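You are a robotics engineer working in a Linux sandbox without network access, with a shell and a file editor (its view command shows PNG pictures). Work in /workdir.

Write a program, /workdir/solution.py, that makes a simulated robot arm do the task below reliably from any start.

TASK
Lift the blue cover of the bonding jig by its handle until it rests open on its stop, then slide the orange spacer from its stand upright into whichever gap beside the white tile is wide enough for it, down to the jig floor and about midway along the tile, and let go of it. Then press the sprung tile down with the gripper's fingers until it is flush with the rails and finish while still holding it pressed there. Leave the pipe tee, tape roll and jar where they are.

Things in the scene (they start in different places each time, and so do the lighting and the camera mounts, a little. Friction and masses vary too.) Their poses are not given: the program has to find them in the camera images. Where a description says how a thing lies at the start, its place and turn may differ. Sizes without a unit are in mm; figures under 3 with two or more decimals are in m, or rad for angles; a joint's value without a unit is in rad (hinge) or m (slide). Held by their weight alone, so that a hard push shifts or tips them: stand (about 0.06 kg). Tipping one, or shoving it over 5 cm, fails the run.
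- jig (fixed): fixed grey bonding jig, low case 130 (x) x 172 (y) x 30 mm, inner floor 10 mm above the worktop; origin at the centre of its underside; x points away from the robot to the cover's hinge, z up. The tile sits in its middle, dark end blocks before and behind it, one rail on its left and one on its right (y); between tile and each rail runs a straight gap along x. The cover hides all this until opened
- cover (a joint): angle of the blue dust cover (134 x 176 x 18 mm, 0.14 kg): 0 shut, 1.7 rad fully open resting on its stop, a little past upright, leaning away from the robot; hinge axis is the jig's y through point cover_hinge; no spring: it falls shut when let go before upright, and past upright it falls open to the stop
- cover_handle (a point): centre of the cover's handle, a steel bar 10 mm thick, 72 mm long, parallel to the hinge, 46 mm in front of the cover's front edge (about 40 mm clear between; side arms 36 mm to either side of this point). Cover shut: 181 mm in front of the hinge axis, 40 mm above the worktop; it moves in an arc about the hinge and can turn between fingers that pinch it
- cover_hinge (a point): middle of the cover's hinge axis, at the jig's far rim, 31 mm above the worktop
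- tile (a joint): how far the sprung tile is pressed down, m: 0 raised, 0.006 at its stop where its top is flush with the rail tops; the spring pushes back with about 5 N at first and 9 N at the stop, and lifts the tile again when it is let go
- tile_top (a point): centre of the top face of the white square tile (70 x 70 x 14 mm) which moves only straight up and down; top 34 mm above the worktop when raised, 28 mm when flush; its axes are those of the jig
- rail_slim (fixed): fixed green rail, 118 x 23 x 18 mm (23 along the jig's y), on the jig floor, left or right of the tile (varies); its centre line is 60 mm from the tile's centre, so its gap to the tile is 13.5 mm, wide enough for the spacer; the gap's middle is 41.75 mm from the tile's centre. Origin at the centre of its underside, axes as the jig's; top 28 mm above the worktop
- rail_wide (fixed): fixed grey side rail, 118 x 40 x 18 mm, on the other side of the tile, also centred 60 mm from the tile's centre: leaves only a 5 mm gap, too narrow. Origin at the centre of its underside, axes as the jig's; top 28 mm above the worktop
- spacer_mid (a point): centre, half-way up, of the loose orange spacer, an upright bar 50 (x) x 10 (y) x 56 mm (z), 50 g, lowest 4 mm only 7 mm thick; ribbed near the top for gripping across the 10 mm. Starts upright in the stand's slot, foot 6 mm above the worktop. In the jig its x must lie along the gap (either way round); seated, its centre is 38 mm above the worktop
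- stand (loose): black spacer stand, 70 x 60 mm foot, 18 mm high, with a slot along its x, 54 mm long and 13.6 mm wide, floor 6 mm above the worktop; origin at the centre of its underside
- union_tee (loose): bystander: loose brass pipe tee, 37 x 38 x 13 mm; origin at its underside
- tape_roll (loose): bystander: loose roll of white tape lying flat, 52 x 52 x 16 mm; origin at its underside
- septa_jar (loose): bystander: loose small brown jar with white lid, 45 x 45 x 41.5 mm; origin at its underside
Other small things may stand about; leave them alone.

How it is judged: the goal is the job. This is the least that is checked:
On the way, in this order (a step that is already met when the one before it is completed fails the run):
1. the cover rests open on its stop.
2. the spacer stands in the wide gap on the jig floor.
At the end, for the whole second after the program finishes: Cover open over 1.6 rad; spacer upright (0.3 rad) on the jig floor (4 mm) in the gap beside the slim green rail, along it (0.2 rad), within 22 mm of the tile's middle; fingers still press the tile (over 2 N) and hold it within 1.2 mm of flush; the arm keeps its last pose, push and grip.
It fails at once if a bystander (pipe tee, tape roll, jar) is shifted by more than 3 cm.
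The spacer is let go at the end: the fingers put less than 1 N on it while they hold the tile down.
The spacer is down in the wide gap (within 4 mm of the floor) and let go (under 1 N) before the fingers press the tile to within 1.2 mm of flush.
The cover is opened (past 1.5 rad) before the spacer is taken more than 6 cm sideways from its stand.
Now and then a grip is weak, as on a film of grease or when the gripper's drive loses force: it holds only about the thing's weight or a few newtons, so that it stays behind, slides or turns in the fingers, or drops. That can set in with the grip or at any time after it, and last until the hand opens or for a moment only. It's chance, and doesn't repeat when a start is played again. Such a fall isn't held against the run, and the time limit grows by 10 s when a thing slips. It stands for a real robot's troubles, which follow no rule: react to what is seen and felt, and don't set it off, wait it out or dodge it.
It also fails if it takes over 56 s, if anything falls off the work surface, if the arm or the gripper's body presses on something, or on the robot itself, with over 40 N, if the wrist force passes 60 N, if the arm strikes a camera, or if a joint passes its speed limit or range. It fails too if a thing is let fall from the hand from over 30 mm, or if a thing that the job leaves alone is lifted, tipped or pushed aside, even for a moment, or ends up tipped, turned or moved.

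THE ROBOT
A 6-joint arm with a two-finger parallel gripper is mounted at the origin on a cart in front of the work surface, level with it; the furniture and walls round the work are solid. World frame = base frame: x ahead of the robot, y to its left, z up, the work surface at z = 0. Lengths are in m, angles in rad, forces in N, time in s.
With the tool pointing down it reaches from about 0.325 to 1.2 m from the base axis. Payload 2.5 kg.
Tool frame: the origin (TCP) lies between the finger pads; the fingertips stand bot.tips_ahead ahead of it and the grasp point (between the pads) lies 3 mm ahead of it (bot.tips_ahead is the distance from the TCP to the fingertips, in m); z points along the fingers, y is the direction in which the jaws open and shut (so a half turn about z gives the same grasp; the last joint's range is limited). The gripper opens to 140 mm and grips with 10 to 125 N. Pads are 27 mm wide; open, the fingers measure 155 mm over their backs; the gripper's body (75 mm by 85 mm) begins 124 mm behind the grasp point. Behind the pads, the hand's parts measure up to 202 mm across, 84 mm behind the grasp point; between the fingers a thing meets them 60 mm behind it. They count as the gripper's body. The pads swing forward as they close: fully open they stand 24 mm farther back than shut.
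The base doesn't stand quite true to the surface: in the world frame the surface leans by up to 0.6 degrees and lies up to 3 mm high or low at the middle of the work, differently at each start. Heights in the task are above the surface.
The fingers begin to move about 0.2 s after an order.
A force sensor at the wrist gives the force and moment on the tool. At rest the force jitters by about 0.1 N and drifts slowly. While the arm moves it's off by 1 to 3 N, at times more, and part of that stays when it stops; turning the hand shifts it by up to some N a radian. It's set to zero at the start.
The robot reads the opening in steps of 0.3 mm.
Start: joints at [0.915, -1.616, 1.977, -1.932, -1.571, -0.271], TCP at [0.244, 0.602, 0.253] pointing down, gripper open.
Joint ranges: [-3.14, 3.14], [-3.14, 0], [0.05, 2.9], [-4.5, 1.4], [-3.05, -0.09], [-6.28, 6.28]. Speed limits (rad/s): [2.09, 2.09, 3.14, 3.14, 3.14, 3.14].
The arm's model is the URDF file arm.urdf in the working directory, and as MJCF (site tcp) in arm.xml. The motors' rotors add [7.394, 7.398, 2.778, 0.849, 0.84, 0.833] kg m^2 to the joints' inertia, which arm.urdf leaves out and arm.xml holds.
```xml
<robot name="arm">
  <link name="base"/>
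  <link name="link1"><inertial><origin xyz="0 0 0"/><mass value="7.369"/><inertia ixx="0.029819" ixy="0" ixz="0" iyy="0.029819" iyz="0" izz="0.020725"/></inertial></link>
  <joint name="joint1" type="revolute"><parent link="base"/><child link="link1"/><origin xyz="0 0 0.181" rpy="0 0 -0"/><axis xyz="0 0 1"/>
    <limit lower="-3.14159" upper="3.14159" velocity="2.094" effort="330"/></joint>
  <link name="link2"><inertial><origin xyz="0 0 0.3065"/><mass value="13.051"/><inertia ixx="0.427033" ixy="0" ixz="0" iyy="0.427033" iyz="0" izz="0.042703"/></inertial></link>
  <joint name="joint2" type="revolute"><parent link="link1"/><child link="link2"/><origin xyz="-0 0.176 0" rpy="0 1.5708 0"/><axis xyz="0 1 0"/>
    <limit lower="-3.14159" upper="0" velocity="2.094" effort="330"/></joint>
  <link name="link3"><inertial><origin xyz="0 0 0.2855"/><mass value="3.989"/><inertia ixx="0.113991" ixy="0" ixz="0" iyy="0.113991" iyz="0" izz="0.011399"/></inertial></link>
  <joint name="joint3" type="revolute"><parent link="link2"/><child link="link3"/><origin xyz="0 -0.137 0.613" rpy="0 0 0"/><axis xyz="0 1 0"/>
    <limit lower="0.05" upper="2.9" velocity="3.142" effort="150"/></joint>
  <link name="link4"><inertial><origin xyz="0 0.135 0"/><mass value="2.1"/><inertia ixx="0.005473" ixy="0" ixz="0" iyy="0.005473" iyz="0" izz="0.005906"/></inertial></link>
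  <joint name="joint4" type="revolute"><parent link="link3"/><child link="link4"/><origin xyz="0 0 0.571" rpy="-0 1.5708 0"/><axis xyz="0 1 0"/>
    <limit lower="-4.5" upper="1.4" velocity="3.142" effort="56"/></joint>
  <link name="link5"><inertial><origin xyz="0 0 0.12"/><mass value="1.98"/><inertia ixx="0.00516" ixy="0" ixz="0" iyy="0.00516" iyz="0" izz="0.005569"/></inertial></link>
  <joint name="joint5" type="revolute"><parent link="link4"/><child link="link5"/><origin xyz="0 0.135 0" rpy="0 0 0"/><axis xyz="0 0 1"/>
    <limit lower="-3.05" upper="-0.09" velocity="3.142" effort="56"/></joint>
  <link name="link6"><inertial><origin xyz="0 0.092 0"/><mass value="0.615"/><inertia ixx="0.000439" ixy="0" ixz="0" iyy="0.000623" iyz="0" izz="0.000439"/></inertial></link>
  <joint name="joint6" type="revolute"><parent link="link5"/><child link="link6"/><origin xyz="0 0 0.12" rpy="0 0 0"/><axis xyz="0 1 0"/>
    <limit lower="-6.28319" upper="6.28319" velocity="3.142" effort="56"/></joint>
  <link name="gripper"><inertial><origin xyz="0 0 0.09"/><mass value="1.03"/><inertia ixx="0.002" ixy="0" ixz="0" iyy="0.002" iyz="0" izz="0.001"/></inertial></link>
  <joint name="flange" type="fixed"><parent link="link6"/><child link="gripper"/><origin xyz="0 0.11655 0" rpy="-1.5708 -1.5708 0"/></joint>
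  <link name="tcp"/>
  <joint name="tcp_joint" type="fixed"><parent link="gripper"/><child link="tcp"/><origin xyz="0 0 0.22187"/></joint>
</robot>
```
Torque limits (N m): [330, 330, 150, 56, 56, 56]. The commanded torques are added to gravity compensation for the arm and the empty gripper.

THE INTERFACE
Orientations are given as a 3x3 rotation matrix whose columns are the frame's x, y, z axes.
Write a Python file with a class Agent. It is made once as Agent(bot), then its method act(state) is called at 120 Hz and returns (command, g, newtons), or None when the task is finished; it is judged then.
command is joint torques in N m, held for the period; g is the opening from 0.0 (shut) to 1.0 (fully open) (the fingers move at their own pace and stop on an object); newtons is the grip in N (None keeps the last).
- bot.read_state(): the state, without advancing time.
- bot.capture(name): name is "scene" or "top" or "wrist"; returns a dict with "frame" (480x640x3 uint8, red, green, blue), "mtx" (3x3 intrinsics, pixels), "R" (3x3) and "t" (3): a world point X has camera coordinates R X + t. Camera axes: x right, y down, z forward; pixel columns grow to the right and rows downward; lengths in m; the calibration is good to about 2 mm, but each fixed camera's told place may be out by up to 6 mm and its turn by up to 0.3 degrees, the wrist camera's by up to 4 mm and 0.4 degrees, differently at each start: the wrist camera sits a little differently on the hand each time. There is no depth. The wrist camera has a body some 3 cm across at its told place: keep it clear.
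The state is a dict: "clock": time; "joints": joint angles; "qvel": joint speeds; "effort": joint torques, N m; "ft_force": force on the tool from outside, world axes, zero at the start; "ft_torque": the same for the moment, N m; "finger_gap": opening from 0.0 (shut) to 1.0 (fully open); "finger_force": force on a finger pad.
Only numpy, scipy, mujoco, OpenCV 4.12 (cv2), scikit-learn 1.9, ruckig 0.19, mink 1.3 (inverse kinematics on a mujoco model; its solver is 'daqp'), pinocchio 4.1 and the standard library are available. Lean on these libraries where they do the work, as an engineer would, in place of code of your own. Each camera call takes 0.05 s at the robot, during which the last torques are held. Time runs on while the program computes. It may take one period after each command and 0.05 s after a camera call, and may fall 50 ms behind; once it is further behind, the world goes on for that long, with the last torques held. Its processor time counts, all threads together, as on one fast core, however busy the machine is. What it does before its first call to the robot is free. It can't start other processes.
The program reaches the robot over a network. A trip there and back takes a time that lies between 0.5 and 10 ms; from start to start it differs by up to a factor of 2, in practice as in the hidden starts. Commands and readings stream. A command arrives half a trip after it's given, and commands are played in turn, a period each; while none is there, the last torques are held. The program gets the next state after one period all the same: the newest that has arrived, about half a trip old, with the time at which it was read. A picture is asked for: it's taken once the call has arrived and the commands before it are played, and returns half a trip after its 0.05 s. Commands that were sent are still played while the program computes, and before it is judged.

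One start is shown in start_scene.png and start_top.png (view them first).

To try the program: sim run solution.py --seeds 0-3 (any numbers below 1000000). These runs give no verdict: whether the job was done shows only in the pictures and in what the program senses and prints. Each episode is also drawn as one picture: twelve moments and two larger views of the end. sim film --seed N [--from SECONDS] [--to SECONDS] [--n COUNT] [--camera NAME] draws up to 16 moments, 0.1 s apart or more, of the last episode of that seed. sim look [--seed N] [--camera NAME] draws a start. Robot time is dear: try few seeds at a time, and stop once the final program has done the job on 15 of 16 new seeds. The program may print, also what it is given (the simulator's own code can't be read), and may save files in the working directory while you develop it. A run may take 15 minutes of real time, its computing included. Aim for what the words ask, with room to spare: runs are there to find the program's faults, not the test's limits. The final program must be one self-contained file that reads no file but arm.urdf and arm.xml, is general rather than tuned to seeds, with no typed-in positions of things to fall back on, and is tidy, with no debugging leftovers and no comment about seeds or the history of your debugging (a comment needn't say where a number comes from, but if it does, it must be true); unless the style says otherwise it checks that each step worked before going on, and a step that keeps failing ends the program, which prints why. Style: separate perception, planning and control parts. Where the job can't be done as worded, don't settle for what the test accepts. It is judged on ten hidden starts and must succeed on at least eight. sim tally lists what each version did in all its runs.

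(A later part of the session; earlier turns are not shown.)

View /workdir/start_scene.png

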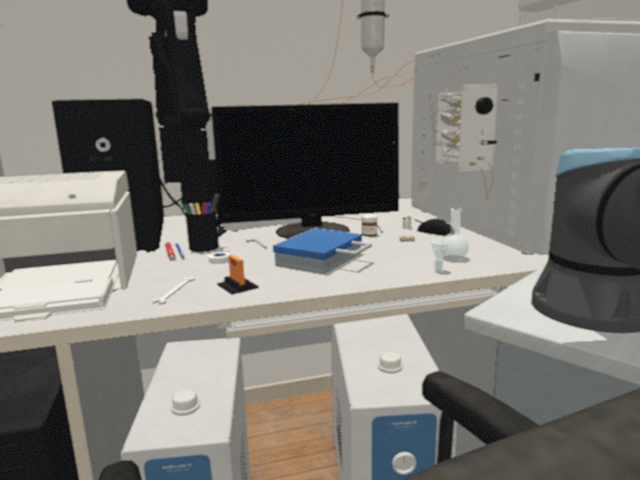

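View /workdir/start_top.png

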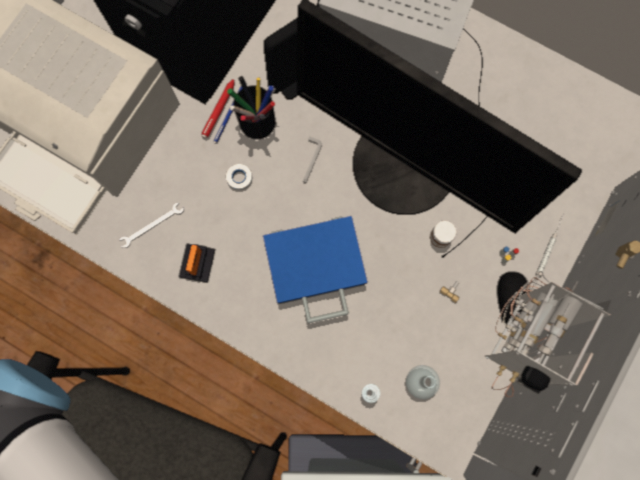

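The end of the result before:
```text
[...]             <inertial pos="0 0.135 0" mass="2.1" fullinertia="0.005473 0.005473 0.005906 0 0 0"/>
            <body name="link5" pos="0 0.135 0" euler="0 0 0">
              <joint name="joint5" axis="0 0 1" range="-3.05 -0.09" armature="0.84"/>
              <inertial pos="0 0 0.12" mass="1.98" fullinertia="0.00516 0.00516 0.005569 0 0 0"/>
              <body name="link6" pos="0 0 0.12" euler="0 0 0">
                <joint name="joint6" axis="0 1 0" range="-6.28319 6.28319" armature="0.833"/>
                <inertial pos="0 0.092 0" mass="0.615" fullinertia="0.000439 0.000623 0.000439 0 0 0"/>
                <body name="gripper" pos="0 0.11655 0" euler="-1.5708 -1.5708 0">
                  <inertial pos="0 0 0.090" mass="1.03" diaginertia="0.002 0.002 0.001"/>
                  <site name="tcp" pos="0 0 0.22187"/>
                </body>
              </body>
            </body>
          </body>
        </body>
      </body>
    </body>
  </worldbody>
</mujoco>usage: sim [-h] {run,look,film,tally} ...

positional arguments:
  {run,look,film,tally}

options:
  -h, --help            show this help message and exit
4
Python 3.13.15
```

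```bash
cd /workdir; for c in run look film tally; do sim $c --help; done; ls pics; for s in 1 2 3 4 5 6; do sim look --seed $s --camera top; done; sim look --seed 1 --camera wrist; ls pics
```

```text
usage: sim run [-h] [--seeds SEEDS] [--film] program

positional arguments:
  program

options:
  -h, --help     show this help message and exit
  --seeds SEEDS
  --film
usage: sim look [-h] [--seed SEED] [--camera CAMERA]

options:
  -h, --help       show this help message and exit
  --seed SEED
  --camera CAMERA
usage: sim film [-h] [--seed SEED] [--from START] [--to STOP] [--n N]
                [--camera CAMERA]

options:
  -h, --help       show this help message and exit
  --seed SEED
  --from START
  --to STOP
  --n N
  --camera CAMERA
usage: sim tally [-h] [program]

positional arguments:
  program

options:
  -h, --help  show this help message and exit
picture: /workdir/pics/look_1.png
picture: /workdir/pics/look_2.png
picture: /workdir/pics/look_3.png
picture: /workdir/pics/look_4.png
picture: /workdir/pics/look_5.png
picture: /workdir/pics/look_6.png
picture: /workdir/pics/look_7.png
look_1.png
look_2.png
look_3.png
look_4.png
look_5.png
look_6.png
look_7.png
```

```bash
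cd /workdir; python -c "
import cv2,numpy as np
im=[cv2.imread(f'pics/look_{i}.png') for i in range(1,8)]
print([i.shape for i in im])
cv2.imwrite('m.png',np.vstack([np.hstack(im[:3]),np.hstack(im[3:6])]))"
```

View /workdir/m.png

View /workdir/pics/look_7.png

```text
[(480, 640, 3), (480, 640, 3), (480, 640, 3), (480, 640, 3), (480, 640, 3), (480, 640, 3), (480, 640, 3)]
```

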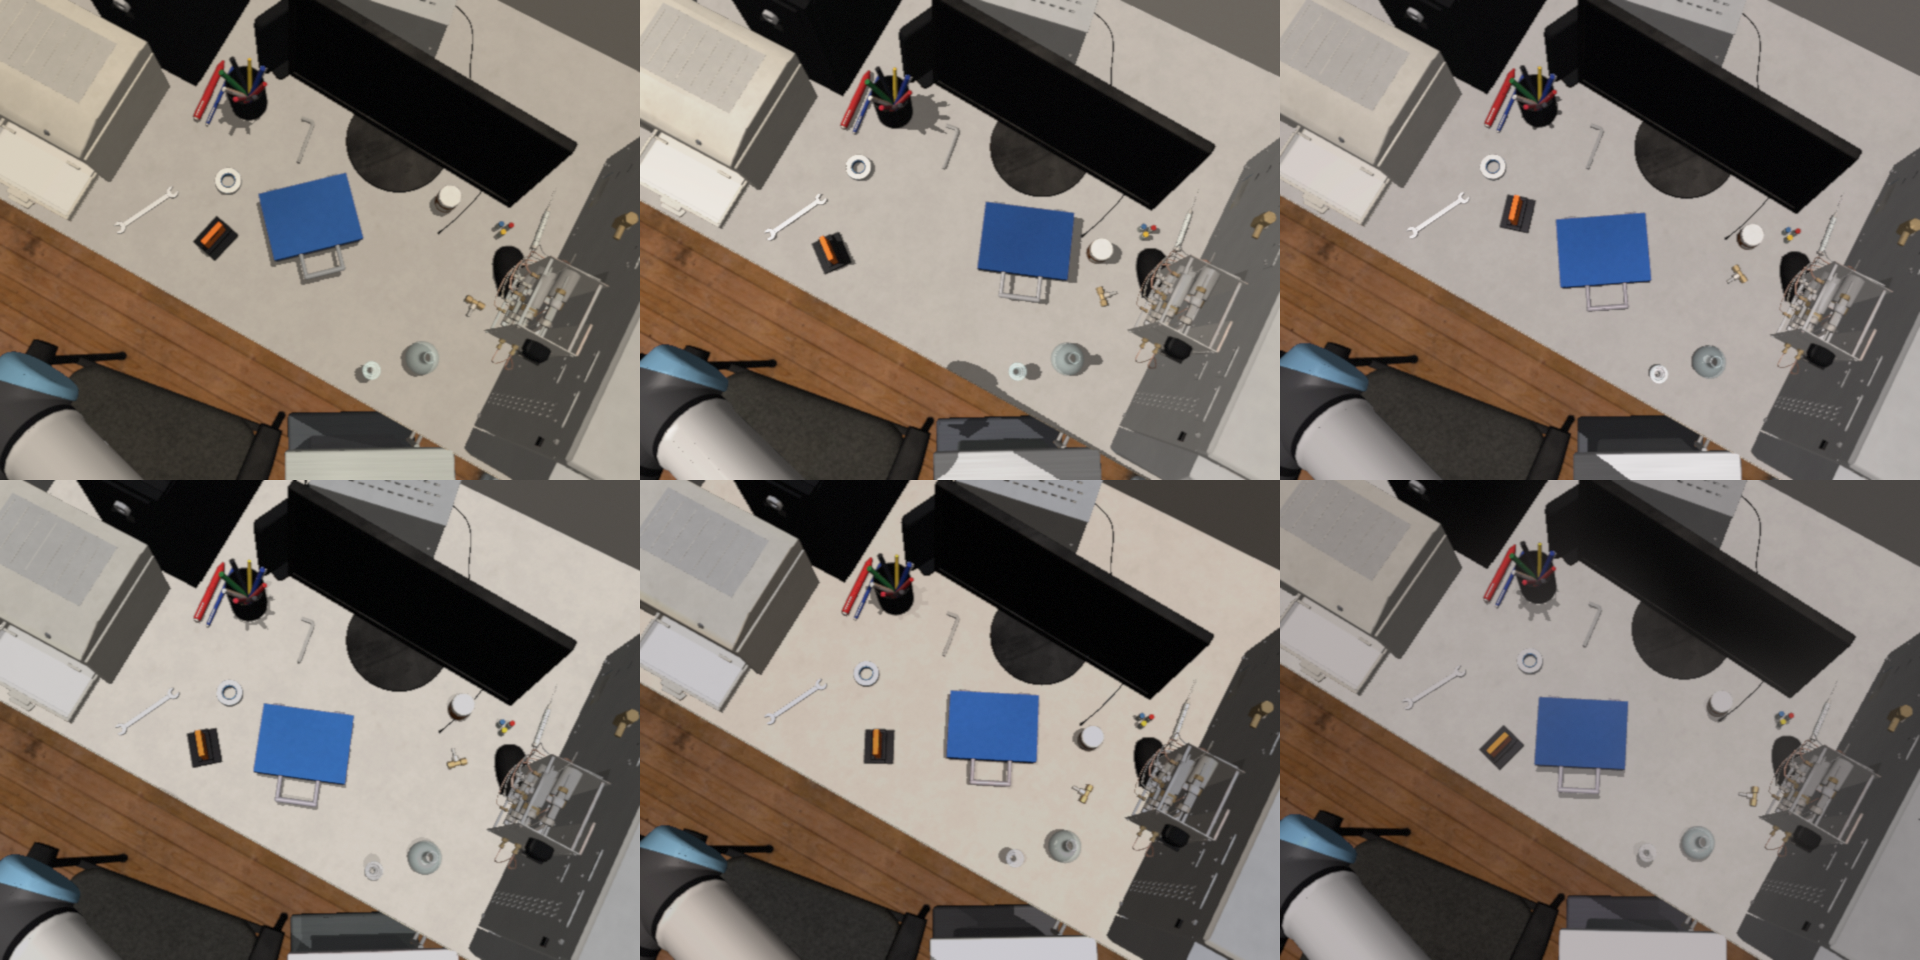

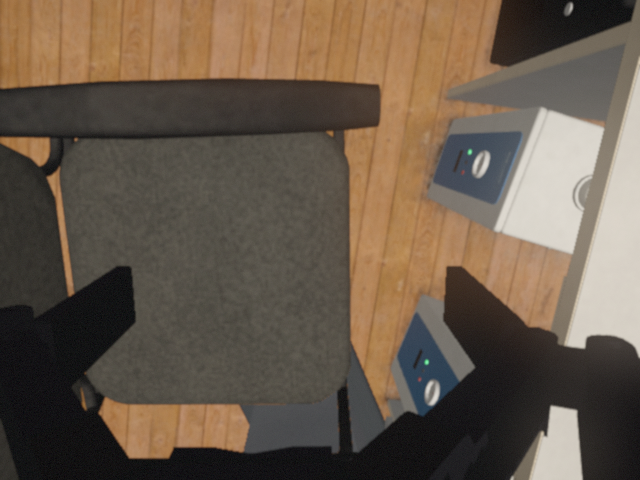

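```bash
cd /workdir; mkdir -p d; cat > probe.py <<'E'
import numpy as np, pickle, time, mujoco
class Agent:
    def __init__(s,bot):
        s.bot=bot; s.n=0
        print([a for a in dir(bot) if not a.startswith('_')], bot.tips_ahead)
        st=bot.read_state(); print(st)
        d={}
        for c in('top','scene','wrist'):
            d[c]=bot.capture(c); print(c,d[c].keys(),d[c]['mtx'],d[c]['R'],-d[c]['R'].T@d[c]['t'], bot.read_state()['clock'])
        d['st']=st
        pickle.dump(d,open('d/probe.pkl','wb'))
    def act(s,st):
        s.n+=1
        if s.n%10==0: print(st['clock'],st['finger_gap'],st['finger_force'],s.bot.tips_ahead,st['joints'],st['effort'])
        if s.n>200: return None
        return np.zeros(6),0.0,30
E
sim run probe.py --seeds 0
```

```text
seed 0: ran (3.12 s)
  peaks (forces smoothed over 0.04 s; joint_speed as a share of its limit): {'wrist_N': 0.43, 'joint_speed': 0.0}
  printed:
    ['Unreachable', 'capture', 'read_state', 'tips_ahead'] 0.022
    {'clock': 0.0, 'joints': array([ 0.91499286, -1.61593475,  1.9783163 , -1.93160741, -1.57079926,
           -0.27101868]), 'qvel': array([ 5.84259101e-04, -3.33755133e-04, -1.17930294e-03, -4.90537949e-04,
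           -9.65589838e-04, -3.84243922e-05]), 'effort': array([ 3.91729527e-02, -4.04463057e+01, -4.45743977e+01, -4.30612911e+00,
           -1.95590882e-02,  2.22276908e-02]), 'ft_force': array([0., 0., 0.]), 'ft_torque': array([-3.31880242e-05, -4.66966104e-04,  2.82472653e-04]), 'finger_force': 0.0, 'finger_gap': 0.9999428571428571}
    top dict_keys(['frame', 'mtx', 'R', 't']) [[688.81916844   0.         318.817771  ]
     [  0.         688.81916844 243.54948732]
     [  0.           0.           1.        ]] [[ 0.00258052 -0.99999168 -0.00315881]
     [-0.98208884 -0.00193917 -0.18840847]
     [ 0.18840077  0.00358842 -0.98208567]] [0.31772166 0.10688296 1.35028885] 0.05
    scene dict_keys(['frame', 'mtx', 'R', 't']) [[489.73987105   0.         321.82048202]
     [  0.         489.73987105 238.55206506]
     [  0.           0.           1.        ]] [[-0.72789822 -0.68503576 -0.02983607]
     [-0.15596121  0.20777815 -0.96566264]
     [ 0.66771273 -0.69825085 -0.25808035]] [-0.21441556  0.85958872  0.34189823] 0.1083
    wrist dict_keys(['frame', 'mtx', 'R', 't']) [[462.87143068   0.         317.46453457]
     [  0.         462.87143068 233.30388644]
     [  0.           0.           1.        ]] [[ 0.92661467 -0.37600965  0.00141039]
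     [-0.36838129 -0.9070512   0.20384639]
     [-0.07536891 -0.18940661 -0.97900187]] [0.27879222 0.66163395 0.45459681] 0.1583
    0.2333 0.9999428571428571 0.0 0.022 [ 0.91499937 -1.61592137  1.97829299 -1.93160425 -1.57079181 -0.27099665] [ 8.76727653e-03 -4.06063131e+01 -4.46292666e+01 -4.27230717e+00
     -6.49925489e-03  5.81569813e-02]
    0.3167 0.9999428571428571 0.0 0.022 [ 0.91500022 -1.61591829  1.97830711 -1.93161726 -1.57078579 -0.27099202] [ 2.45443322e-02 -4.05468187e+01 -4.45860634e+01 -4.27269112e+00
     -9.18817922e-02 -2.47396440e-02]
    0.4 0.9429285714285712 0.0 0.022 [ 0.91501117 -1.61592262  1.97824894 -1.93165338 -1.57077069 -0.27099572] [ 5.64171735e-03 -4.06415197e+01 -4.46680502e+01 -4.26755591e+00
     -3.83490218e-02  1.22391376e-01]
    0.4833 0.7960071428571428 0.0 0.022 [ 0.9150053  -1.61594342  1.97818101 -1.93170243 -1.57076484 -0.27100491] [ 4.59202089e-02 -4.05747499e+01 -4.45492665e+01 -4.22721686e+00
     -1.90013975e-02 -2.87833669e-02]
    0.5667 0.646892857142857 0.0 0.022 [ 0.91500916 -1.61594172  1.97812618 -1.93171971 -1.57075475 -0.27100572] [-1.86285018e-02 -4.06213422e+01 -4.46350994e+01 -4.22794944e+00
      1.64393942e-02  4.31990829e-02]
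    0.65 0.4977785714285714 0.0 0.022 [ 0.91501635 -1.61593639  1.9780927  -1.93174918 -1.57072716 -0.27099585] [-4.52901080e-03 -4.05543658e+01 -4.46456474e+01 -4.26308389e+00
      3.53212690e-02  4.81982433e-03]
    0.7333 0.34866428571428565 0.0 0.022 [ 0.91501348 -1.61591875  1.97805315 -1.93175154 -1.57070499 -0.27098554] [ 1.46065558e-02 -4.05894266e+01 -4.45516463e+01 -4.17228065e+00
      1.29726765e-02  1.00767772e-02]
    0.8167 0.19954999999999995 0.0 0.022 [ 0.91500703 -1.61592243  1.97804754 -1.93174682 -1.57069244 -0.27100337] [ -0.10186589 -40.53543205 -44.62692182  -4.26850522  -0.0500613
       0.12657047]
    0.9 0.05262857142857142 0.0 0.022 [ 0.91500413 -1.61588754  1.97803448 -1.93173763 -1.57067733 -0.27100405] [ 2.44202233e-02 -4.06248969e+01 -4.46641483e+01 -4.32552200e+00
     -6.02852548e-02 -5.95285756e-04]
    0.9833 0.0 0.0 0.022 [ 0.91502071 -1.61586431  1.9780214  -1.93172302 -1.57065824 -0.27101111] [-2.70749696e-02 -4.05635049e+01 -4.45505331e+01 -4.24124227e+00
      5.10840786e-02  3.51051967e-02]
    1.0667 0.0 0.0 0.022 [ 0.91502256 -1.61585273  1.97802508 -1.93172607 -1.57061806 -0.27099257] [ 3.30362588e-02 -4.05468108e+01 -4.46082518e+01 -4.31113765e+00
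      3.25615900e-02 -5.85719310e-02]
    1.15 0.0 0.0 0.022 [ 0.91503034 -1.61584506  1.97800532 -1.93171376 -1.57059317 -0.27099079] [-1.02460623e-01 -4.06724685e+01 -4.46841747e+01 -4.33948332e+00
      1.39939287e-03 -4.84592663e-02]
    1.2333 0.0 0.0 0.022 [ 0.91502749 -1.61581382  1.97798972 -1.93171738 -1.57056823 -0.27099847] [-1.40615677e-02 -4.06694032e+01 -4.46163050e+01 -4.25076556e+00
     -3.25115960e-02  3.60170350e-02]
    1.3167 0.0 0.0 0.022 [ 0.91502476 -1.61578641  1.97798308 -1.93170923 -1.57055886 -0.27100967] [ 5.39727272e-02 -4.05668127e+01 -4.46371729e+01 -4.25132873e+00
     -2.37503576e-02  1.15835727e-01]
    1.4 0.0 0.0 0.022 [ 0.91502843 -1.61575434  1.97794983 -1.93170783 -1.57053536 -0.27099604] [ 3.69888459e-02 -4.06506204e+01 -4.46314646e+01 -4.21306375e+00
      7.31609152e-02 -3.14060972e-02]
    1.4833 0.0 0.0 0.022 [ 0.9150362  -1.61574846  1.97793266 -1.93169094 -1.57050962 -0.27099432] [ -0.1000062  -40.56269717 -44.63702985  -4.15513868   0.09850283
      -0.07575521]
    1.5667 0.0 0.0 0.022 [ 0.91504973 -1.61571208  1.97793269 -1.93170824 -1.57048017 -0.27101769] [-4.11841358e-02 -4.05949081e+01 -4.45736242e+01 -4.18919617e+00
     -4.86829933e-02 -1.02352164e-01]
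    1.65 0.0 0.0 0.022 [ 0.91503093 -1.61567279  1.97789904 -1.93171122 -1.57045119 -0.2710156 ] [-3.17001234e-02 -4.06350872e+01 -4.45525831e+01 -4.30716759e+00
     -4.49965071e-02  2.48993383e-02]
    1.7333 0.0 0.0 0.022 [ 0.9150483  -1.61565832  1.97790518 -1.9317103  -1.57042203 -0.27101097] [ 3.55102368e-02 -4.06130754e+01 -4.46047508e+01 -4.31147870e+00
      3.08715093e-02  1.13432200e-02]
    1.8167 0.0 0.0 0.022 [ 0.91504607 -1.61562195  1.97786923 -1.93171952 -1.57040258 -0.27100969] [-2.31944582e-02 -4.06078622e+01 -4.46567827e+01 -4.21359916e+00
     -6.30179973e-02 -2.86169130e-02]
seed 0 drawn, picture: /workdir/pics/film_1_0.png
1 run
```

```bash
cd /workdir; cat > an.py <<'E'
import numpy as np,pickle,mujoco,cv2
np.set_printoptions(precision=4,suppress=True)
d=pickle.load(open('d/probe.pkl','rb'))
m=mujoco.MjModel.from_xml_path('arm.xml');D=mujoco.MjData(m)
D.qpos[:]=d['st']['joints'];mujoco.mj_forward(m,D)
p=D.site_xpos[0];R=D.site_xmat[0].reshape(3,3);print(p,R)
w=d['wrist'];print('cam in tool',R.T@(-w['R'].T@w['t']-p),R.T@w['R'].T)
def bp(c,uv,z):
    o=-c['R'].T@c['t'];v=c['R'].T@np.linalg.solve(c['mtx'],[*uv,1]);return o+v*(z-o[2])/v[2]
def tri(a,b):
    A=[];B=[]
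    for c,uv in((d['top'],a),(d['scene'],b)):
        o=-c['R'].T@c['t'];v=c['R'].T@np.linalg.solve(c['mtx'],[*uv,1]);v/=np.linalg.norm(v);P=np.eye(3)-np.outer(v,v);A.append(P);B.append(P@o)
    return np.linalg.lstsq(np.vstack(A),np.hstack(B))[0]
t=d['top']
print('jig',bp(t,(315,260),.048),'spacer',bp(t,(192,260),.06))
print('mon L',tri((303,5),(213,106)),'mon R',tri((577,173),(398,103)))
print('mon botR',tri((518,228),(398,208)))
print('cup',tri((256,105),(200,205)),'flask',tri((428,381),(456,209)),'vial',tri((371,394),(438,246)))
cv2.imwrite('m.png',np.hstack([cv2.resize(d[k]['frame'][...,::-1],None,fx=1.5,fy=1.5) for k in('top','scene')]))
E
python an.py
```

View /workdir/pics/film_1_0.png

```text
[0.2437 0.602  0.2523] [[ 0.3754  0.9269 -0.001 ]
 [ 0.9269 -0.3754 -0.0013]
 [-0.0015 -0.0004 -1.    ]]
cam in tool [ 0.0681  0.0101 -0.2024] [[-0.0007 -0.9793 -0.2024]
 [ 1.     -0.0011  0.0016]
 [-0.0018 -0.2024  0.9793]]
jig [0.5354 0.1189 0.048 ] spacer [0.5329 0.3524 0.06  ]
mon L [0.8772 0.1237 0.3595] mon R [ 0.6038 -0.2889  0.3485]
mon botR [ 0.5858 -0.2772  0.0588]
cup [0.8118 0.2228 0.1256] flask [ 0.2999 -0.0854  0.1211] vial [0.2797 0.0124 0.064 ]
```

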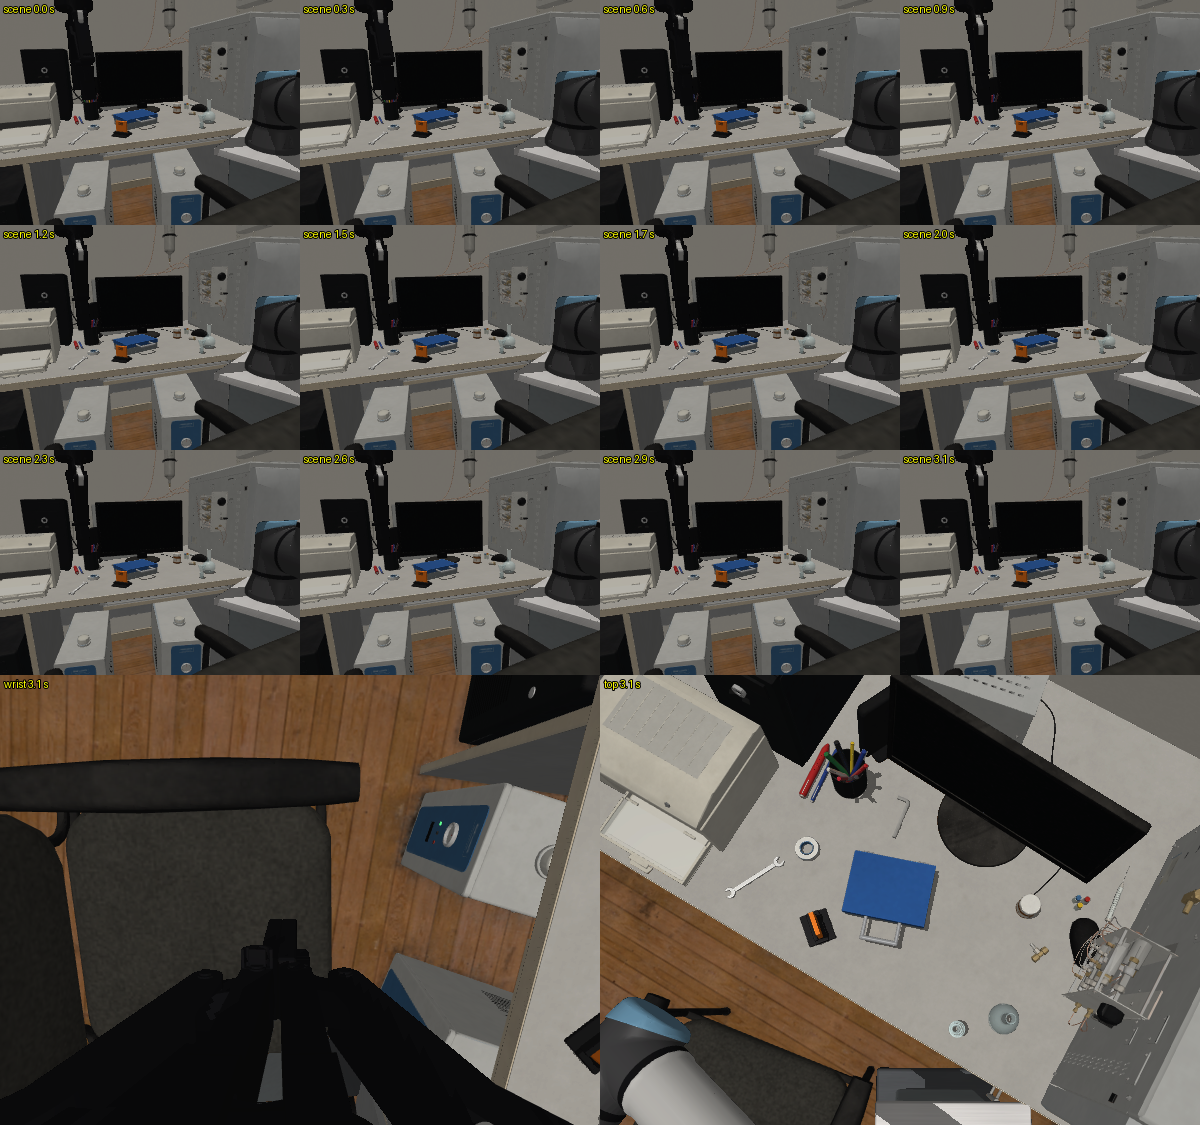

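```bash
cd /workdir; cat > ctl0.py <<'E'
import numpy as np, pickle, mujoco, cv2
from scipy.spatial.transform import Rotation as Rot
def down(yaw):
    c,s=np.cos(yaw),np.sin(yaw); return np.array([[c,s,0],[s,-c,0],[0,0,-1.]])
class Agent:
    def __init__(s,bot):
        s.m=mujoco.MjModel.from_xml_path('arm.xml'); s.m.opt.gravity[:]=0; s.d=mujoco.MjData(s.m)
        s.bot=bot; s.st=bot.read_state(); s.kin(); s.pr=s.p.copy(); s.Rr=s.R.copy(); s.v=np.zeros(6); s.a=np.zeros(6)
        s.I=np.zeros(6); s.g=1.; s.log=[]; s.pics=[]; s.gen=s.run(); s.quiet=False
    def kin(s):
        s.d.qpos[:]=s.st['joints']; s.d.qvel[:]=s.st['qvel']; mujoco.mj_forward(s.m,s.d)
        s.p=s.d.site_xpos[0].copy(); s.R=s.d.site_xmat[0].reshape(3,3).copy()
        s.J=np.zeros((6,6)); mujoco.mj_jacSite(s.m,s.d,s.J[:3],s.J[3:],0)
        s.Jd=np.zeros((6,6)); mujoco.mj_jacDot(s.m,s.d,s.Jd[:3],s.Jd[3:],s.p,s.m.site_bodyid[0])
    def move(s,p,R,T):
        p0,R0=s.pr.copy(),s.Rr.copy(); w=Rot.from_matrix(R@R0.T).as_rotvec(); D=np.r_[p-p0,w]; t0=s.st['clock']
        while True:
            u=min(1,(s.st['clock']-t0)/T); x=u**3*(10-15*u+6*u*u)
            s.pr=p0+x*D[:3]; s.Rr=Rot.from_rotvec(w*x).as_matrix()@R0
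            s.v=D*30*u*u*(1-u)**2/T; s.a=D*60*u*(1-u)*(1-2*u)/T/T
            yield
            if u>=1: break
    def wait(s,T):
        t0=s.st['clock']
        while s.st['clock']<t0+T: yield
    def snap(s,*cams):
        yield from s.wait(.3)
        for c in cams:
            s.pics.append((c,s.bot.capture(c),s.st))
            yield from s.wait(.05)
    def run(s):
        c=s.bot.capture('top'); s.pics.append(('top',c,s.st)); yield
        h=cv2.cvtColor(c['frame'],cv2.COLOR_RGB2HSV)
        def find(lo,hi,z):
            m=cv2.inRange(h,lo,hi); m[:120]=0;m[330:]=0;m[:,:150]=0;m[:,480:]=0
            n,l,st,ce=cv2.connectedComponentsWithStats(m); uv=ce[1+np.argmax(st[1:,4])]
            o=-c['R'].T@c['t'];v=c['R'].T@np.linalg.solve(c['mtx'],[*uv,1]);return o+v*(z-o[2])/v[2]
        j=find((100,130,60),(120,255,255),.048); sp=find((5,170,150),(22,255,255),.06); print(j,sp)
        yield from s.move(sp+[0,0,.12],down(np.pi/2),1.5); yield from s.snap('wrist','scene')
        yield from s.move(sp+[0,0,.06],down(np.pi),1.5); yield from s.snap('wrist','scene')
        yield from s.move(j+[0,0,.14],down(np.pi/2),1.5); yield from s.snap('wrist')
        yield from s.move(j+[0,0,.14],down(np.pi),1.5); yield from s.snap('wrist','scene','top')
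        yield from s.move(j+[-.05,0,.08],down(np.pi),1.); yield from s.snap('wrist')
        s.g=.25
        yield from s.move(j+[0,0,.14],down(1.5*np.pi),1.5); yield from s.snap('wrist','scene')
        s.g=0
        yield from s.move(j+[0,0,.10],down(1.5*np.pi),2); yield from s.snap('wrist','scene')
        pickle.dump((s.log,s.pics),open('d/c0.pkl','wb'))
    def act(s,st):
        s.st=st; s.kin()
        try: next(s.gen)
        except StopIteration: return None
        e=np.r_[s.pr-s.p,Rot.from_matrix(s.Rr@s.R.T).as_rotvec()]
        Ji=np.linalg.inv(s.J); eq=Ji@e; vq=Ji@s.v; w=20
        s.I+=eq/120*w*w*5
        acc=Ji@(s.a-s.Jd@vq)+w*w*eq+1.7*w*(vq-st['qvel'])+s.I
        tau=np.zeros(6); mujoco.mj_mulM(s.m,s.d,tau,acc); tau+=s.d.qfrc_bias
        ff=np.zeros(6); mujoco.mj_mulM(s.m,s.d,ff,Ji@(s.a-s.Jd@vq)); ff+=s.d.qfrc_bias
        s.log.append(np.r_[st['clock'],e,st['joints'],st['qvel'],tau,ff,st['ft_force'],vq])
        return tau,s.g,30
E
sim run ctl0.py --seeds 1
python -c "
import pickle,numpy as np,cv2
L,P=pickle.load(open('d/c0.pkl','rb'))
im=[p[1]['frame'][...,::-1] for p in P[1:]]; print(len(im))
cv2.imwrite('m.png',np.vstack([np.hstack(im[i:i+3]) for i in range(0,12,3)]))
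import matplotlib
"
```

View /workdir/m.png

```text
seed 1: ran (14.84 s)
  peaks (forces smoothed over 0.04 s; joint_speed as a share of its limit): {'wrist_N': 1.86, 'joint_speed': 0.62}
  printed:
    [0.58597164 0.11078974 0.048     ] [0.5562291  0.29840883 0.06      ]
seed 1 drawn, picture: /workdir/pics/film_2_1.png
1 run
13
Traceback (most recent call last):
  File "<string>", line 6, in <module>
    import matplotlib
ModuleNotFoundError: No module named 'matplotlib'
```

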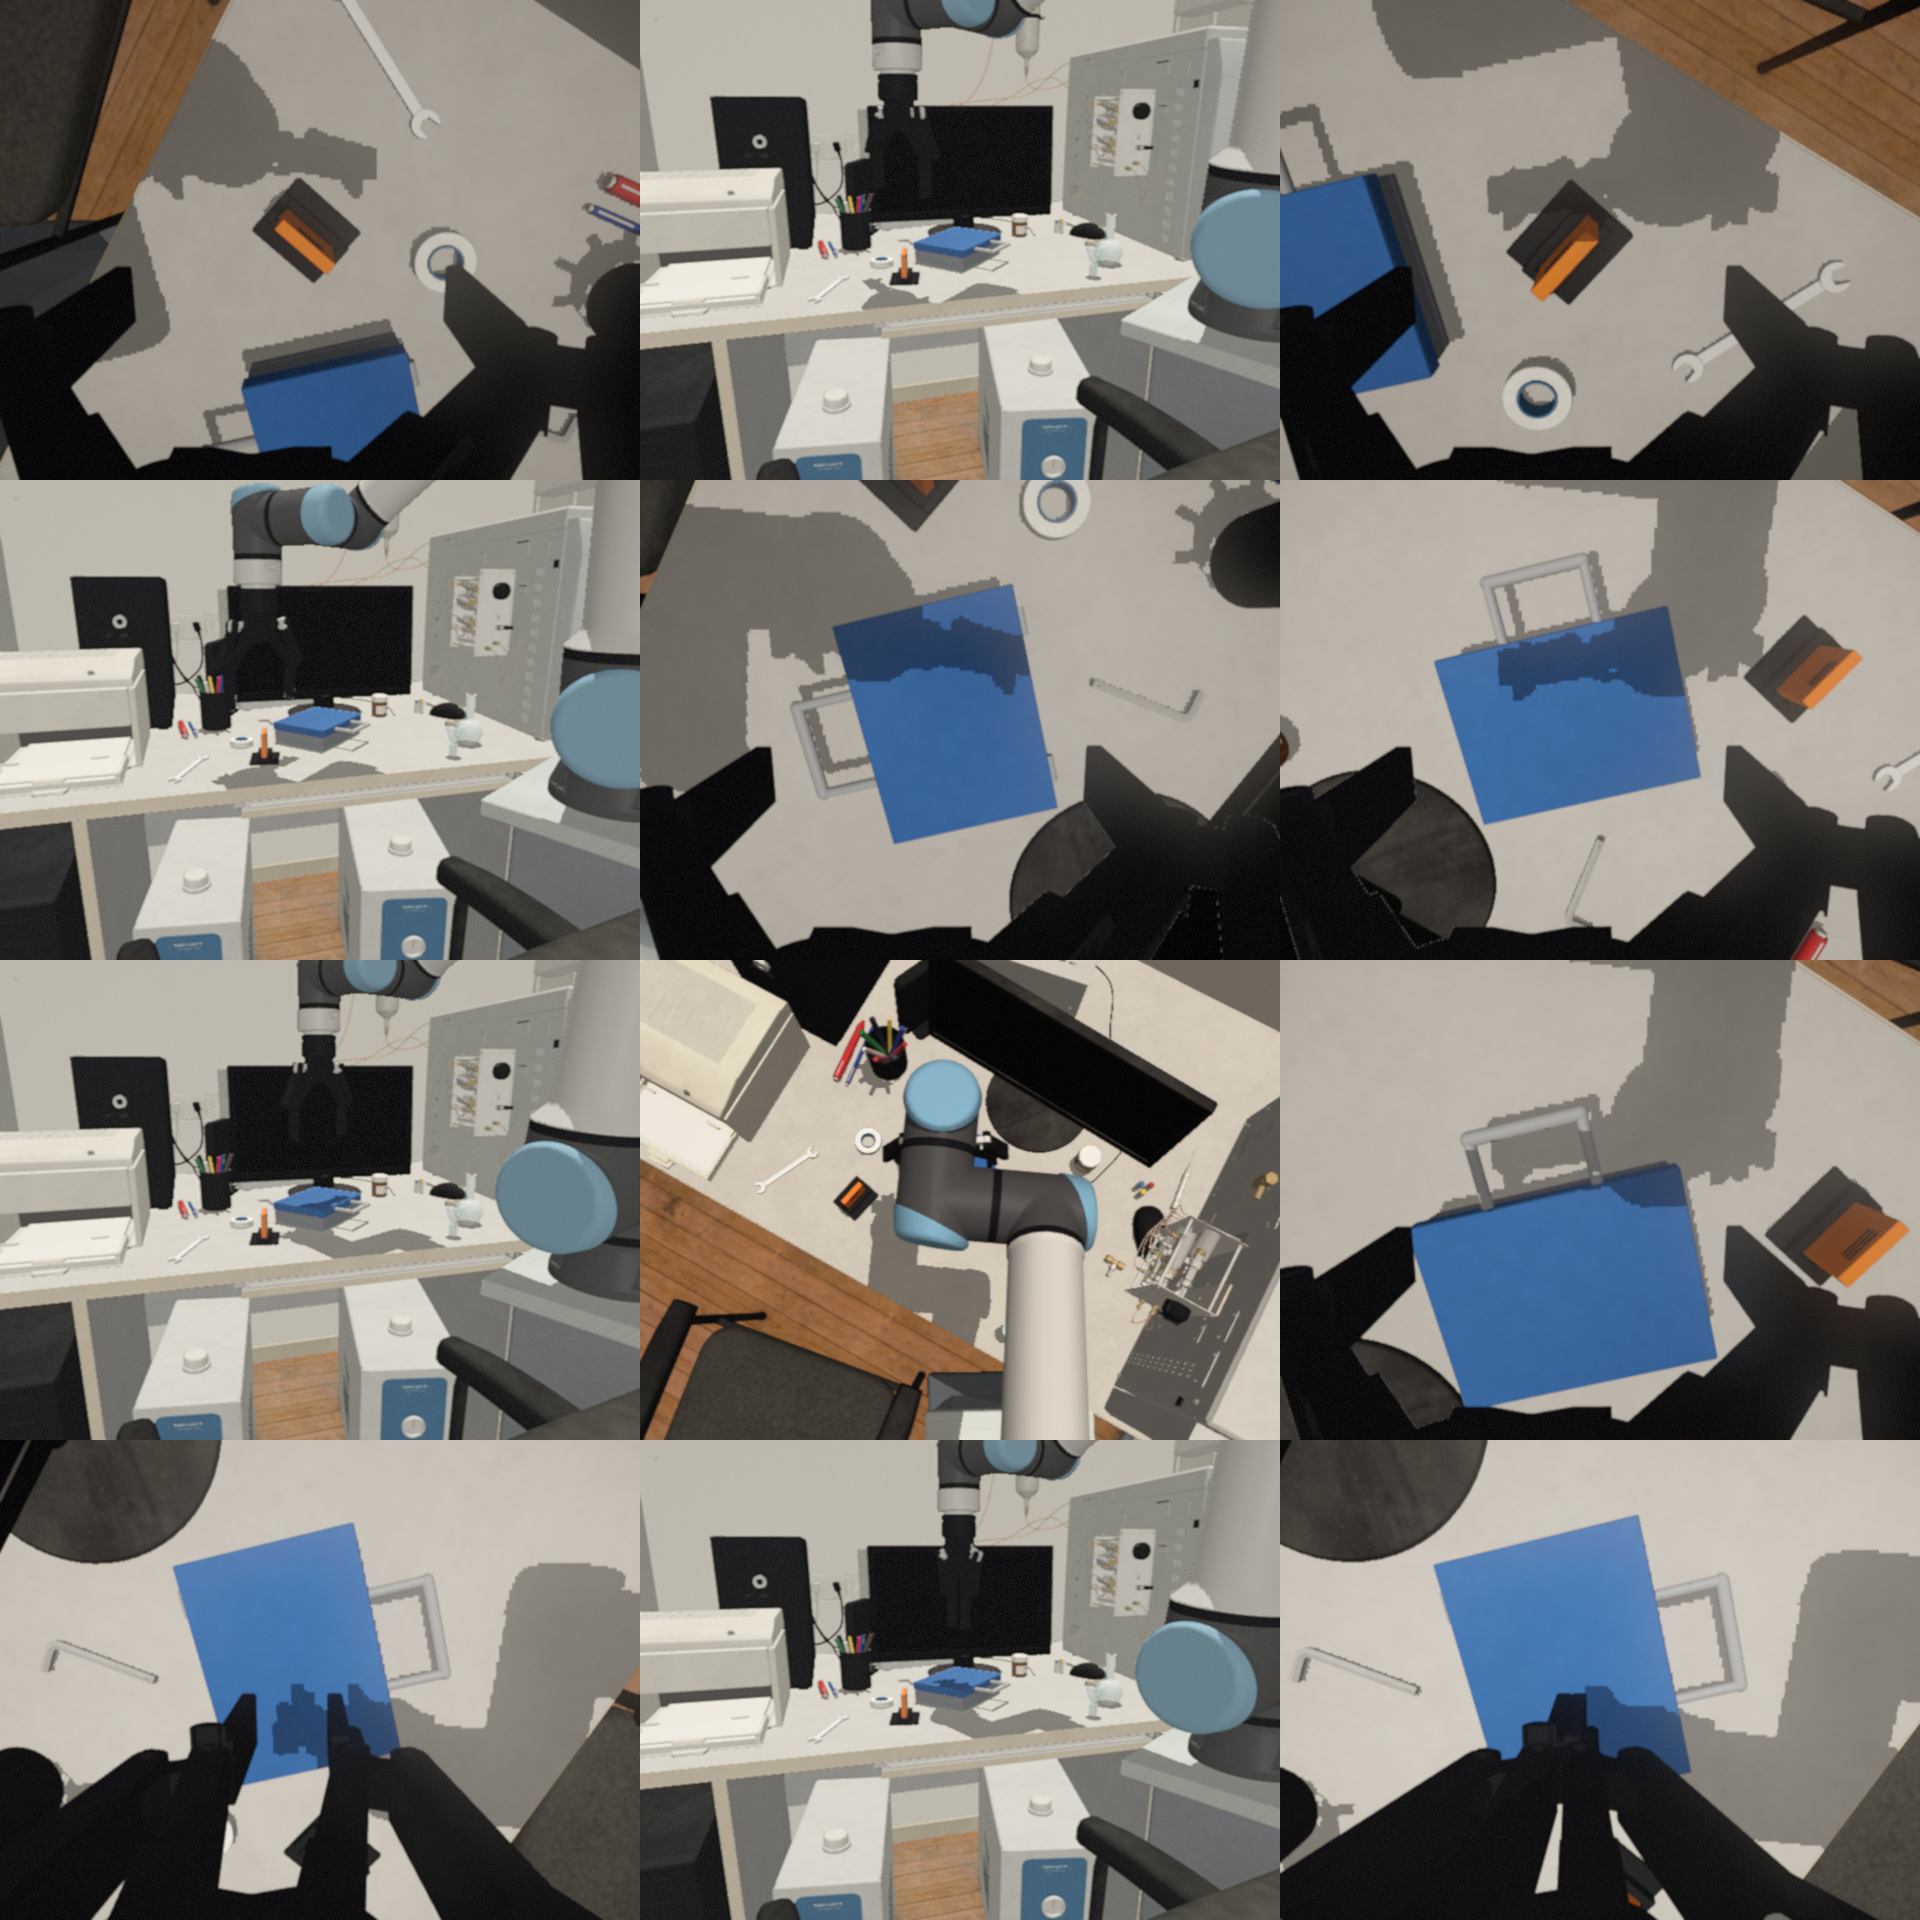

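```bash
cd /workdir; cat > an.py <<'E'
import pickle,numpy as np,cv2
from scipy.optimize import least_squares
from scipy.ndimage import map_coordinates
from scipy.spatial.transform import Rotation as Rot
np.set_printoptions(precision=3,suppress=True,linewidth=170)
L,P=pickle.load(open('d/c0.pkl','rb'));L=np.array(L)
for r in L[:520:15]: print(r[0],r[1:7]*1e3,r[31:34],r[19:25]-r[25:31])
qv=L[:,13:19];res=L[:,19:25]-L[:,25:31]
for j in range(6):
    k=abs(qv[:,j])>.03
    A=np.c_[np.sign(qv[k,j]),qv[k,j],L[k,25+j],np.ones(k.sum())]
    print(j,np.linalg.lstsq(A,res[k,j])[0], 'noise',L[-30:,7+j].std()*1e6,L[-30:,13+j].std()*1e3)
def box(sx,sy,z0,z1): return np.array([[x*sx/2,y*sy/2,z] for x in(-1,1) for y in(-1,1) for z in(z0,z1)])
C=box(.134,.176,-.018,0)
V=[p[1] for p in P if p[0]=='wrist'][2:]
def proj(c,X,k):
    Y=(X@c['R'].T+c['t'])@Rot.from_rotvec(k[3:6]).as_matrix().T+k[:3]
    n=Y[:,:2]/Y[:,2:]; n=n*(1+k[6]+k[7]*(n**2).sum(1,keepdims=True))
    return n*c['mtx'][0,0]+c['mtx'][:2,2]
def W(x,X): return Rot.from_euler('xyz',x[3:6]).apply(X)+x[:3]
for sig in (1e-6,.03):
  x=np.r_[.586,.111,.048,0,0,.25,np.zeros(9)]
  for rad in(18,8,4,4):
    obs=[]
    for c in V:
        f=c['frame'].astype(float); b=f[...,2]-f[...,0]
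        uv=proj(c,W(x,C),x[6:]); h=cv2.convexHull(uv.astype('f4'),returnPoints=False)[:,0]
        o=[]
        for i,j in zip(h,np.roll(h,-1)):
            d=uv[j]-uv[i]; l=np.linalg.norm(d)
            if l<30: continue
            n=np.array([d[1],-d[0]])/l
            for u in np.linspace(.08,.92,25):
                s=np.arange(-rad,rad+.1,.5); pts=uv[i]+u*d+s[:,None]*n
                pr=map_coordinates(b,pts.T[::-1],order=1); br=map_coordinates(f.max(2),pts.T[::-1],order=1)
                if pr[0]<40 or pr[-1]>10 or br[-1]<60: continue
                w=np.clip((pr-pr[-3:].mean())/(pr[:3].mean()-pr[-3:].mean()),0,1); k=np.where(w>.5)[0][-1]
                if k+1>=len(w): continue
                e=s[k]+.5*(w[k]-.5)/(w[k]-w[k+1])
                o.append((C[i]+u*(C[j]-C[i]),uv[i]+u*d+e*n,n))
        obs.append([np.array(a) for a in zip(*o)])
    def R(x,split=False):
        r=[((proj(c,W(x,o[0]),x[6:])-o[1])*o[2]).sum(1)+x[14] for c,o in zip(V,obs)]
        if split: return r
        return np.r_[np.concatenate(r),x[6:9]/.004,x[9:12]/.007,x[12:14]/sig]
    x=least_squares(R,x,loss='soft_l1',f_scale=.4,x_scale=.01).x
  print(x*1e3,[(len(r),round(float(np.median(abs(r))),2)) for r in R(x,True)])
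cv2.imwrite('m.png',np.hstack([cv2.resize(P[3][1]['frame'][160:320,200:360,::-1],None,fx=5,fy=5,interpolation=0),cv2.resize(P[9][1]['frame'][190:350,480:640,::-1],None,fx=5,fy=5,interpolation=0)]))
E
python an.py
```

View /workdir/m.png

```text
0.0 [0. 0. 0. 0. 0. 0.] [0. 0. 0.] [ 0.089 -0.051  0.187  0.014 -0.037 -0.028]
0.175 [ 0.043 -0.035 -0.007  0.011 -0.006  0.011] [-0.579  1.822  0.884] [-0.474  0.035  0.175 -0.015 -0.019 -0.09 ]
0.3 [ 0.028 -0.02  -0.014  0.057  0.05   0.09 ] [-1.24   1.637  0.669] [-1.227 -0.024  0.416  0.013  0.031 -0.176]
0.425 [ 0.04  -0.041 -0.011  0.117  0.097  0.171] [-0.922  1.22   1.447] [-2.683 -0.406  0.562 -0.032  0.049 -0.368]
0.55 [ 0.092 -0.069 -0.003  0.081  0.045  0.285] [-0.111  3.671  1.4  ] [-2.859 -0.42   0.447 -0.067  0.014 -0.564]
0.675 [ 0.101 -0.082 -0.014  0.045 -0.003  0.324] [-1.346  1.358 -1.132] [-4.416 -0.554  0.308 -0.075  0.006 -0.666]
0.8 [ 0.102 -0.08   0.019  0.046 -0.063  0.252] [-0.1   -0.479  0.299] [-4.336 -0.223  0.24  -0.124 -0.012 -0.734]
0.925 [ 0.08  -0.062  0.004 -0.016 -0.06   0.116] [-0.335  0.125 -1.827] [-4.312  0.957  0.475 -0.094 -0.007 -0.723]
1.05 [ 0.027 -0.013 -0.003 -0.076 -0.035  0.001] [-0.043 -0.357  1.514] [-3.395  0.899 -0.049 -0.124 -0.055 -0.595]
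1.175 [-0.006  0.084  0.01  -0.077 -0.024 -0.095] [ 0.236 -0.899 -2.262] [-2.28   0.597 -0.149 -0.127 -0.024 -0.446]
1.3 [-0.045  0.112 -0.004 -0.101  0.034 -0.274] [ 1.637 -0.21   1.243] [-1.064  0.477 -0.06  -0.058 -0.021 -0.247]
1.425 [-0.038  0.116  0.024 -0.086 -0.004 -0.288] [ 2.78   0.617 -0.652] [-0.7    0.753 -0.083 -0.021 -0.031 -0.129]
1.55 [-0.054  0.074 -0.025 -0.053  0.085 -0.327] [1.001 0.943 0.084] [-0.302  0.482  0.026 -0.006 -0.016 -0.046]
1.675 [-0.073  0.105  0.006  0.019  0.028 -0.223] [0.76  1.059 0.046] [ 0.244 -0.023  0.103 -0.004 -0.014  0.007]
1.8 [-0.038  0.067  0.028  0.016 -0.011 -0.044] [0.81  1.03  0.212] [ 0.043  0.173  0.05   0.06  -0.016 -0.049]
2.0333 [ 0.116 -0.026  0.124  0.009 -0.238  0.143] [0.877 1.125 0.171] [-0.223 -0.083 -0.246 -0.007  0.011 -0.101]
2.1583 [-0.043  0.018 -0.041  0.017  0.074  0.151] [ 1.147  1.409 -0.188] [-0.112  0.465  0.254 -0.004  0.021 -0.135]
2.2833 [-0.038  0.019 -0.025  0.002  0.03   0.279] [1.683 1.472 1.   ] [ 0.222 -0.641 -0.018 -0.     0.041 -0.368]
2.4083 [-0.019 -0.001 -0.03  -0.019  0.018  0.55 ] [1.217 1.043 0.862] [ 0.213  0.393  0.022 -0.08  -0.004 -0.631]
2.5333 [ 0.029  0.001  0.008 -0.009 -0.07   0.732] [0.752 3.179 0.519] [ 0.471  0.549  0.446 -0.076  0.006 -0.859]
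2.6583 [ 0.019 -0.003 -0.001 -0.023 -0.05   0.695] [1.672 2.928 1.837] [ 0.146  0.087  0.238 -0.043 -0.026 -0.99 ]
2.7833 [ 0.007  0.016  0.006  0.032 -0.034  0.508] [1.048 3.746 2.006] [ 0.256  0.082  0.182 -0.086 -0.039 -1.054]
2.9083 [-0.01   0.006 -0.026  0.016  0.033  0.168] [ 0.553  3.632 -0.36 ] [ 0.242  0.999  0.253 -0.04  -0.006 -0.947]
3.0333 [-0.001 -0.014  0.013 -0.014 -0.007 -0.208] [ 0.923  4.027 -0.464] [-0.055  0.432  0.36  -0.004  0.059 -0.759]
3.1583 [-0.016  0.014  0.007 -0.01   0.024 -0.477] [ 0.785  4.326 -0.117] [ 0.204  0.241  0.351 -0.066 -0.    -0.564]
3.2833 [-0.037  0.002 -0.018 -0.023  0.081 -0.738] [ 0.218  5.279 -0.544] [ 0.119 -0.177  0.23  -0.012  0.022 -0.315]
3.4083 [-0.019 -0.018 -0.024 -0.003  0.091 -0.817] [0.006 4.985 0.13 ] [-0.077  0.141  0.049 -0.013  0.008 -0.143]
3.5333 [-0.021 -0.008  0.002 -0.028  0.07  -0.673] [-0.362  5.103  0.076] [-0.316  0.521  0.001  0.05  -0.025  0.018]
3.6583 [-0.01   0.015  0.011  0.022  0.019 -0.449] [-0.175  5.096 -0.039] [-0.035  0.037  0.166  0.024  0.001  0.007]
3.7833 [ 0.025  0.022  0.04   0.034 -0.089 -0.199] [-0.064  5.238  0.009] [ 0.551 -0.542 -0.071 -0.037  0.02  -0.032]
4.0167 [-0.008 -0.062 -0.04  -0.08   0.054 -0.093] [-0.381  5.708 -0.367] [-0.389  0.237  0.216  0.018 -0.006  0.085]
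4.1417 [ 0.027 -0.     0.048  0.088 -0.042 -0.292] [0.294 6.204 0.184] [-0.598 -0.269 -0.088 -0.011  0.024  0.169]
4.2667 [-0.011 -0.014  0.026  0.07   0.021 -0.472] [ 1.15   5.282 -0.143] [-0.753 -0.338  0.057  0.029  0.007  0.417]
4.3917 [-0.022 -0.051 -0.002  0.046  0.063 -0.704] [0.296 5.01  1.868] [-1.617 -0.928 -0.01   0.055 -0.027  0.593]
4.5167 [-0.042 -0.078 -0.028  0.014  0.14  -0.828] [1.881 5.107 0.845] [-1.677 -1.003  0.051  0.114 -0.033  0.745]
0 [ 0.063  4.578 -0.001 -0.063] noise 16.662830662447192 0.8235088881285467
1 [ 0.038  3.827 -0.004 -0.014] noise 26.32427970454317 0.5638183548973092
2 [ 0.012  1.625 -0.007  0.001] noise 8.471866268576925 0.6519599715691783
3 [ 0.003  0.564 -0.009 -0.001] noise 12.210219974902099 0.5444718767469272
4 [0. 0. 0. 0.] noise 12.12054792661352 0.6069351344848417
5 [ 0.039  0.511 -0.01  -0.002] noise 14.97236457761538 0.5484377673905149
[ 592.83   103.606   48.991   -1.9      7.882  226.051   -3.1      1.035    0.181    0.283    2.096   -2.224    0.       0.    -825.288] [(96, 0.05), (100, 0.06), (86, 0.05), (83, 0.06), (69, 0.09)]
[ 592.829  103.607   47.853   -1.647    7.823  226.078   -3.091    1.126    0.192   -0.063    2.083   -2.23     3.527    1.855 -859.353] [(96, 0.05), (100, 0.05), (86, 0.05), (83, 0.06), (69, 0.1)]
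```

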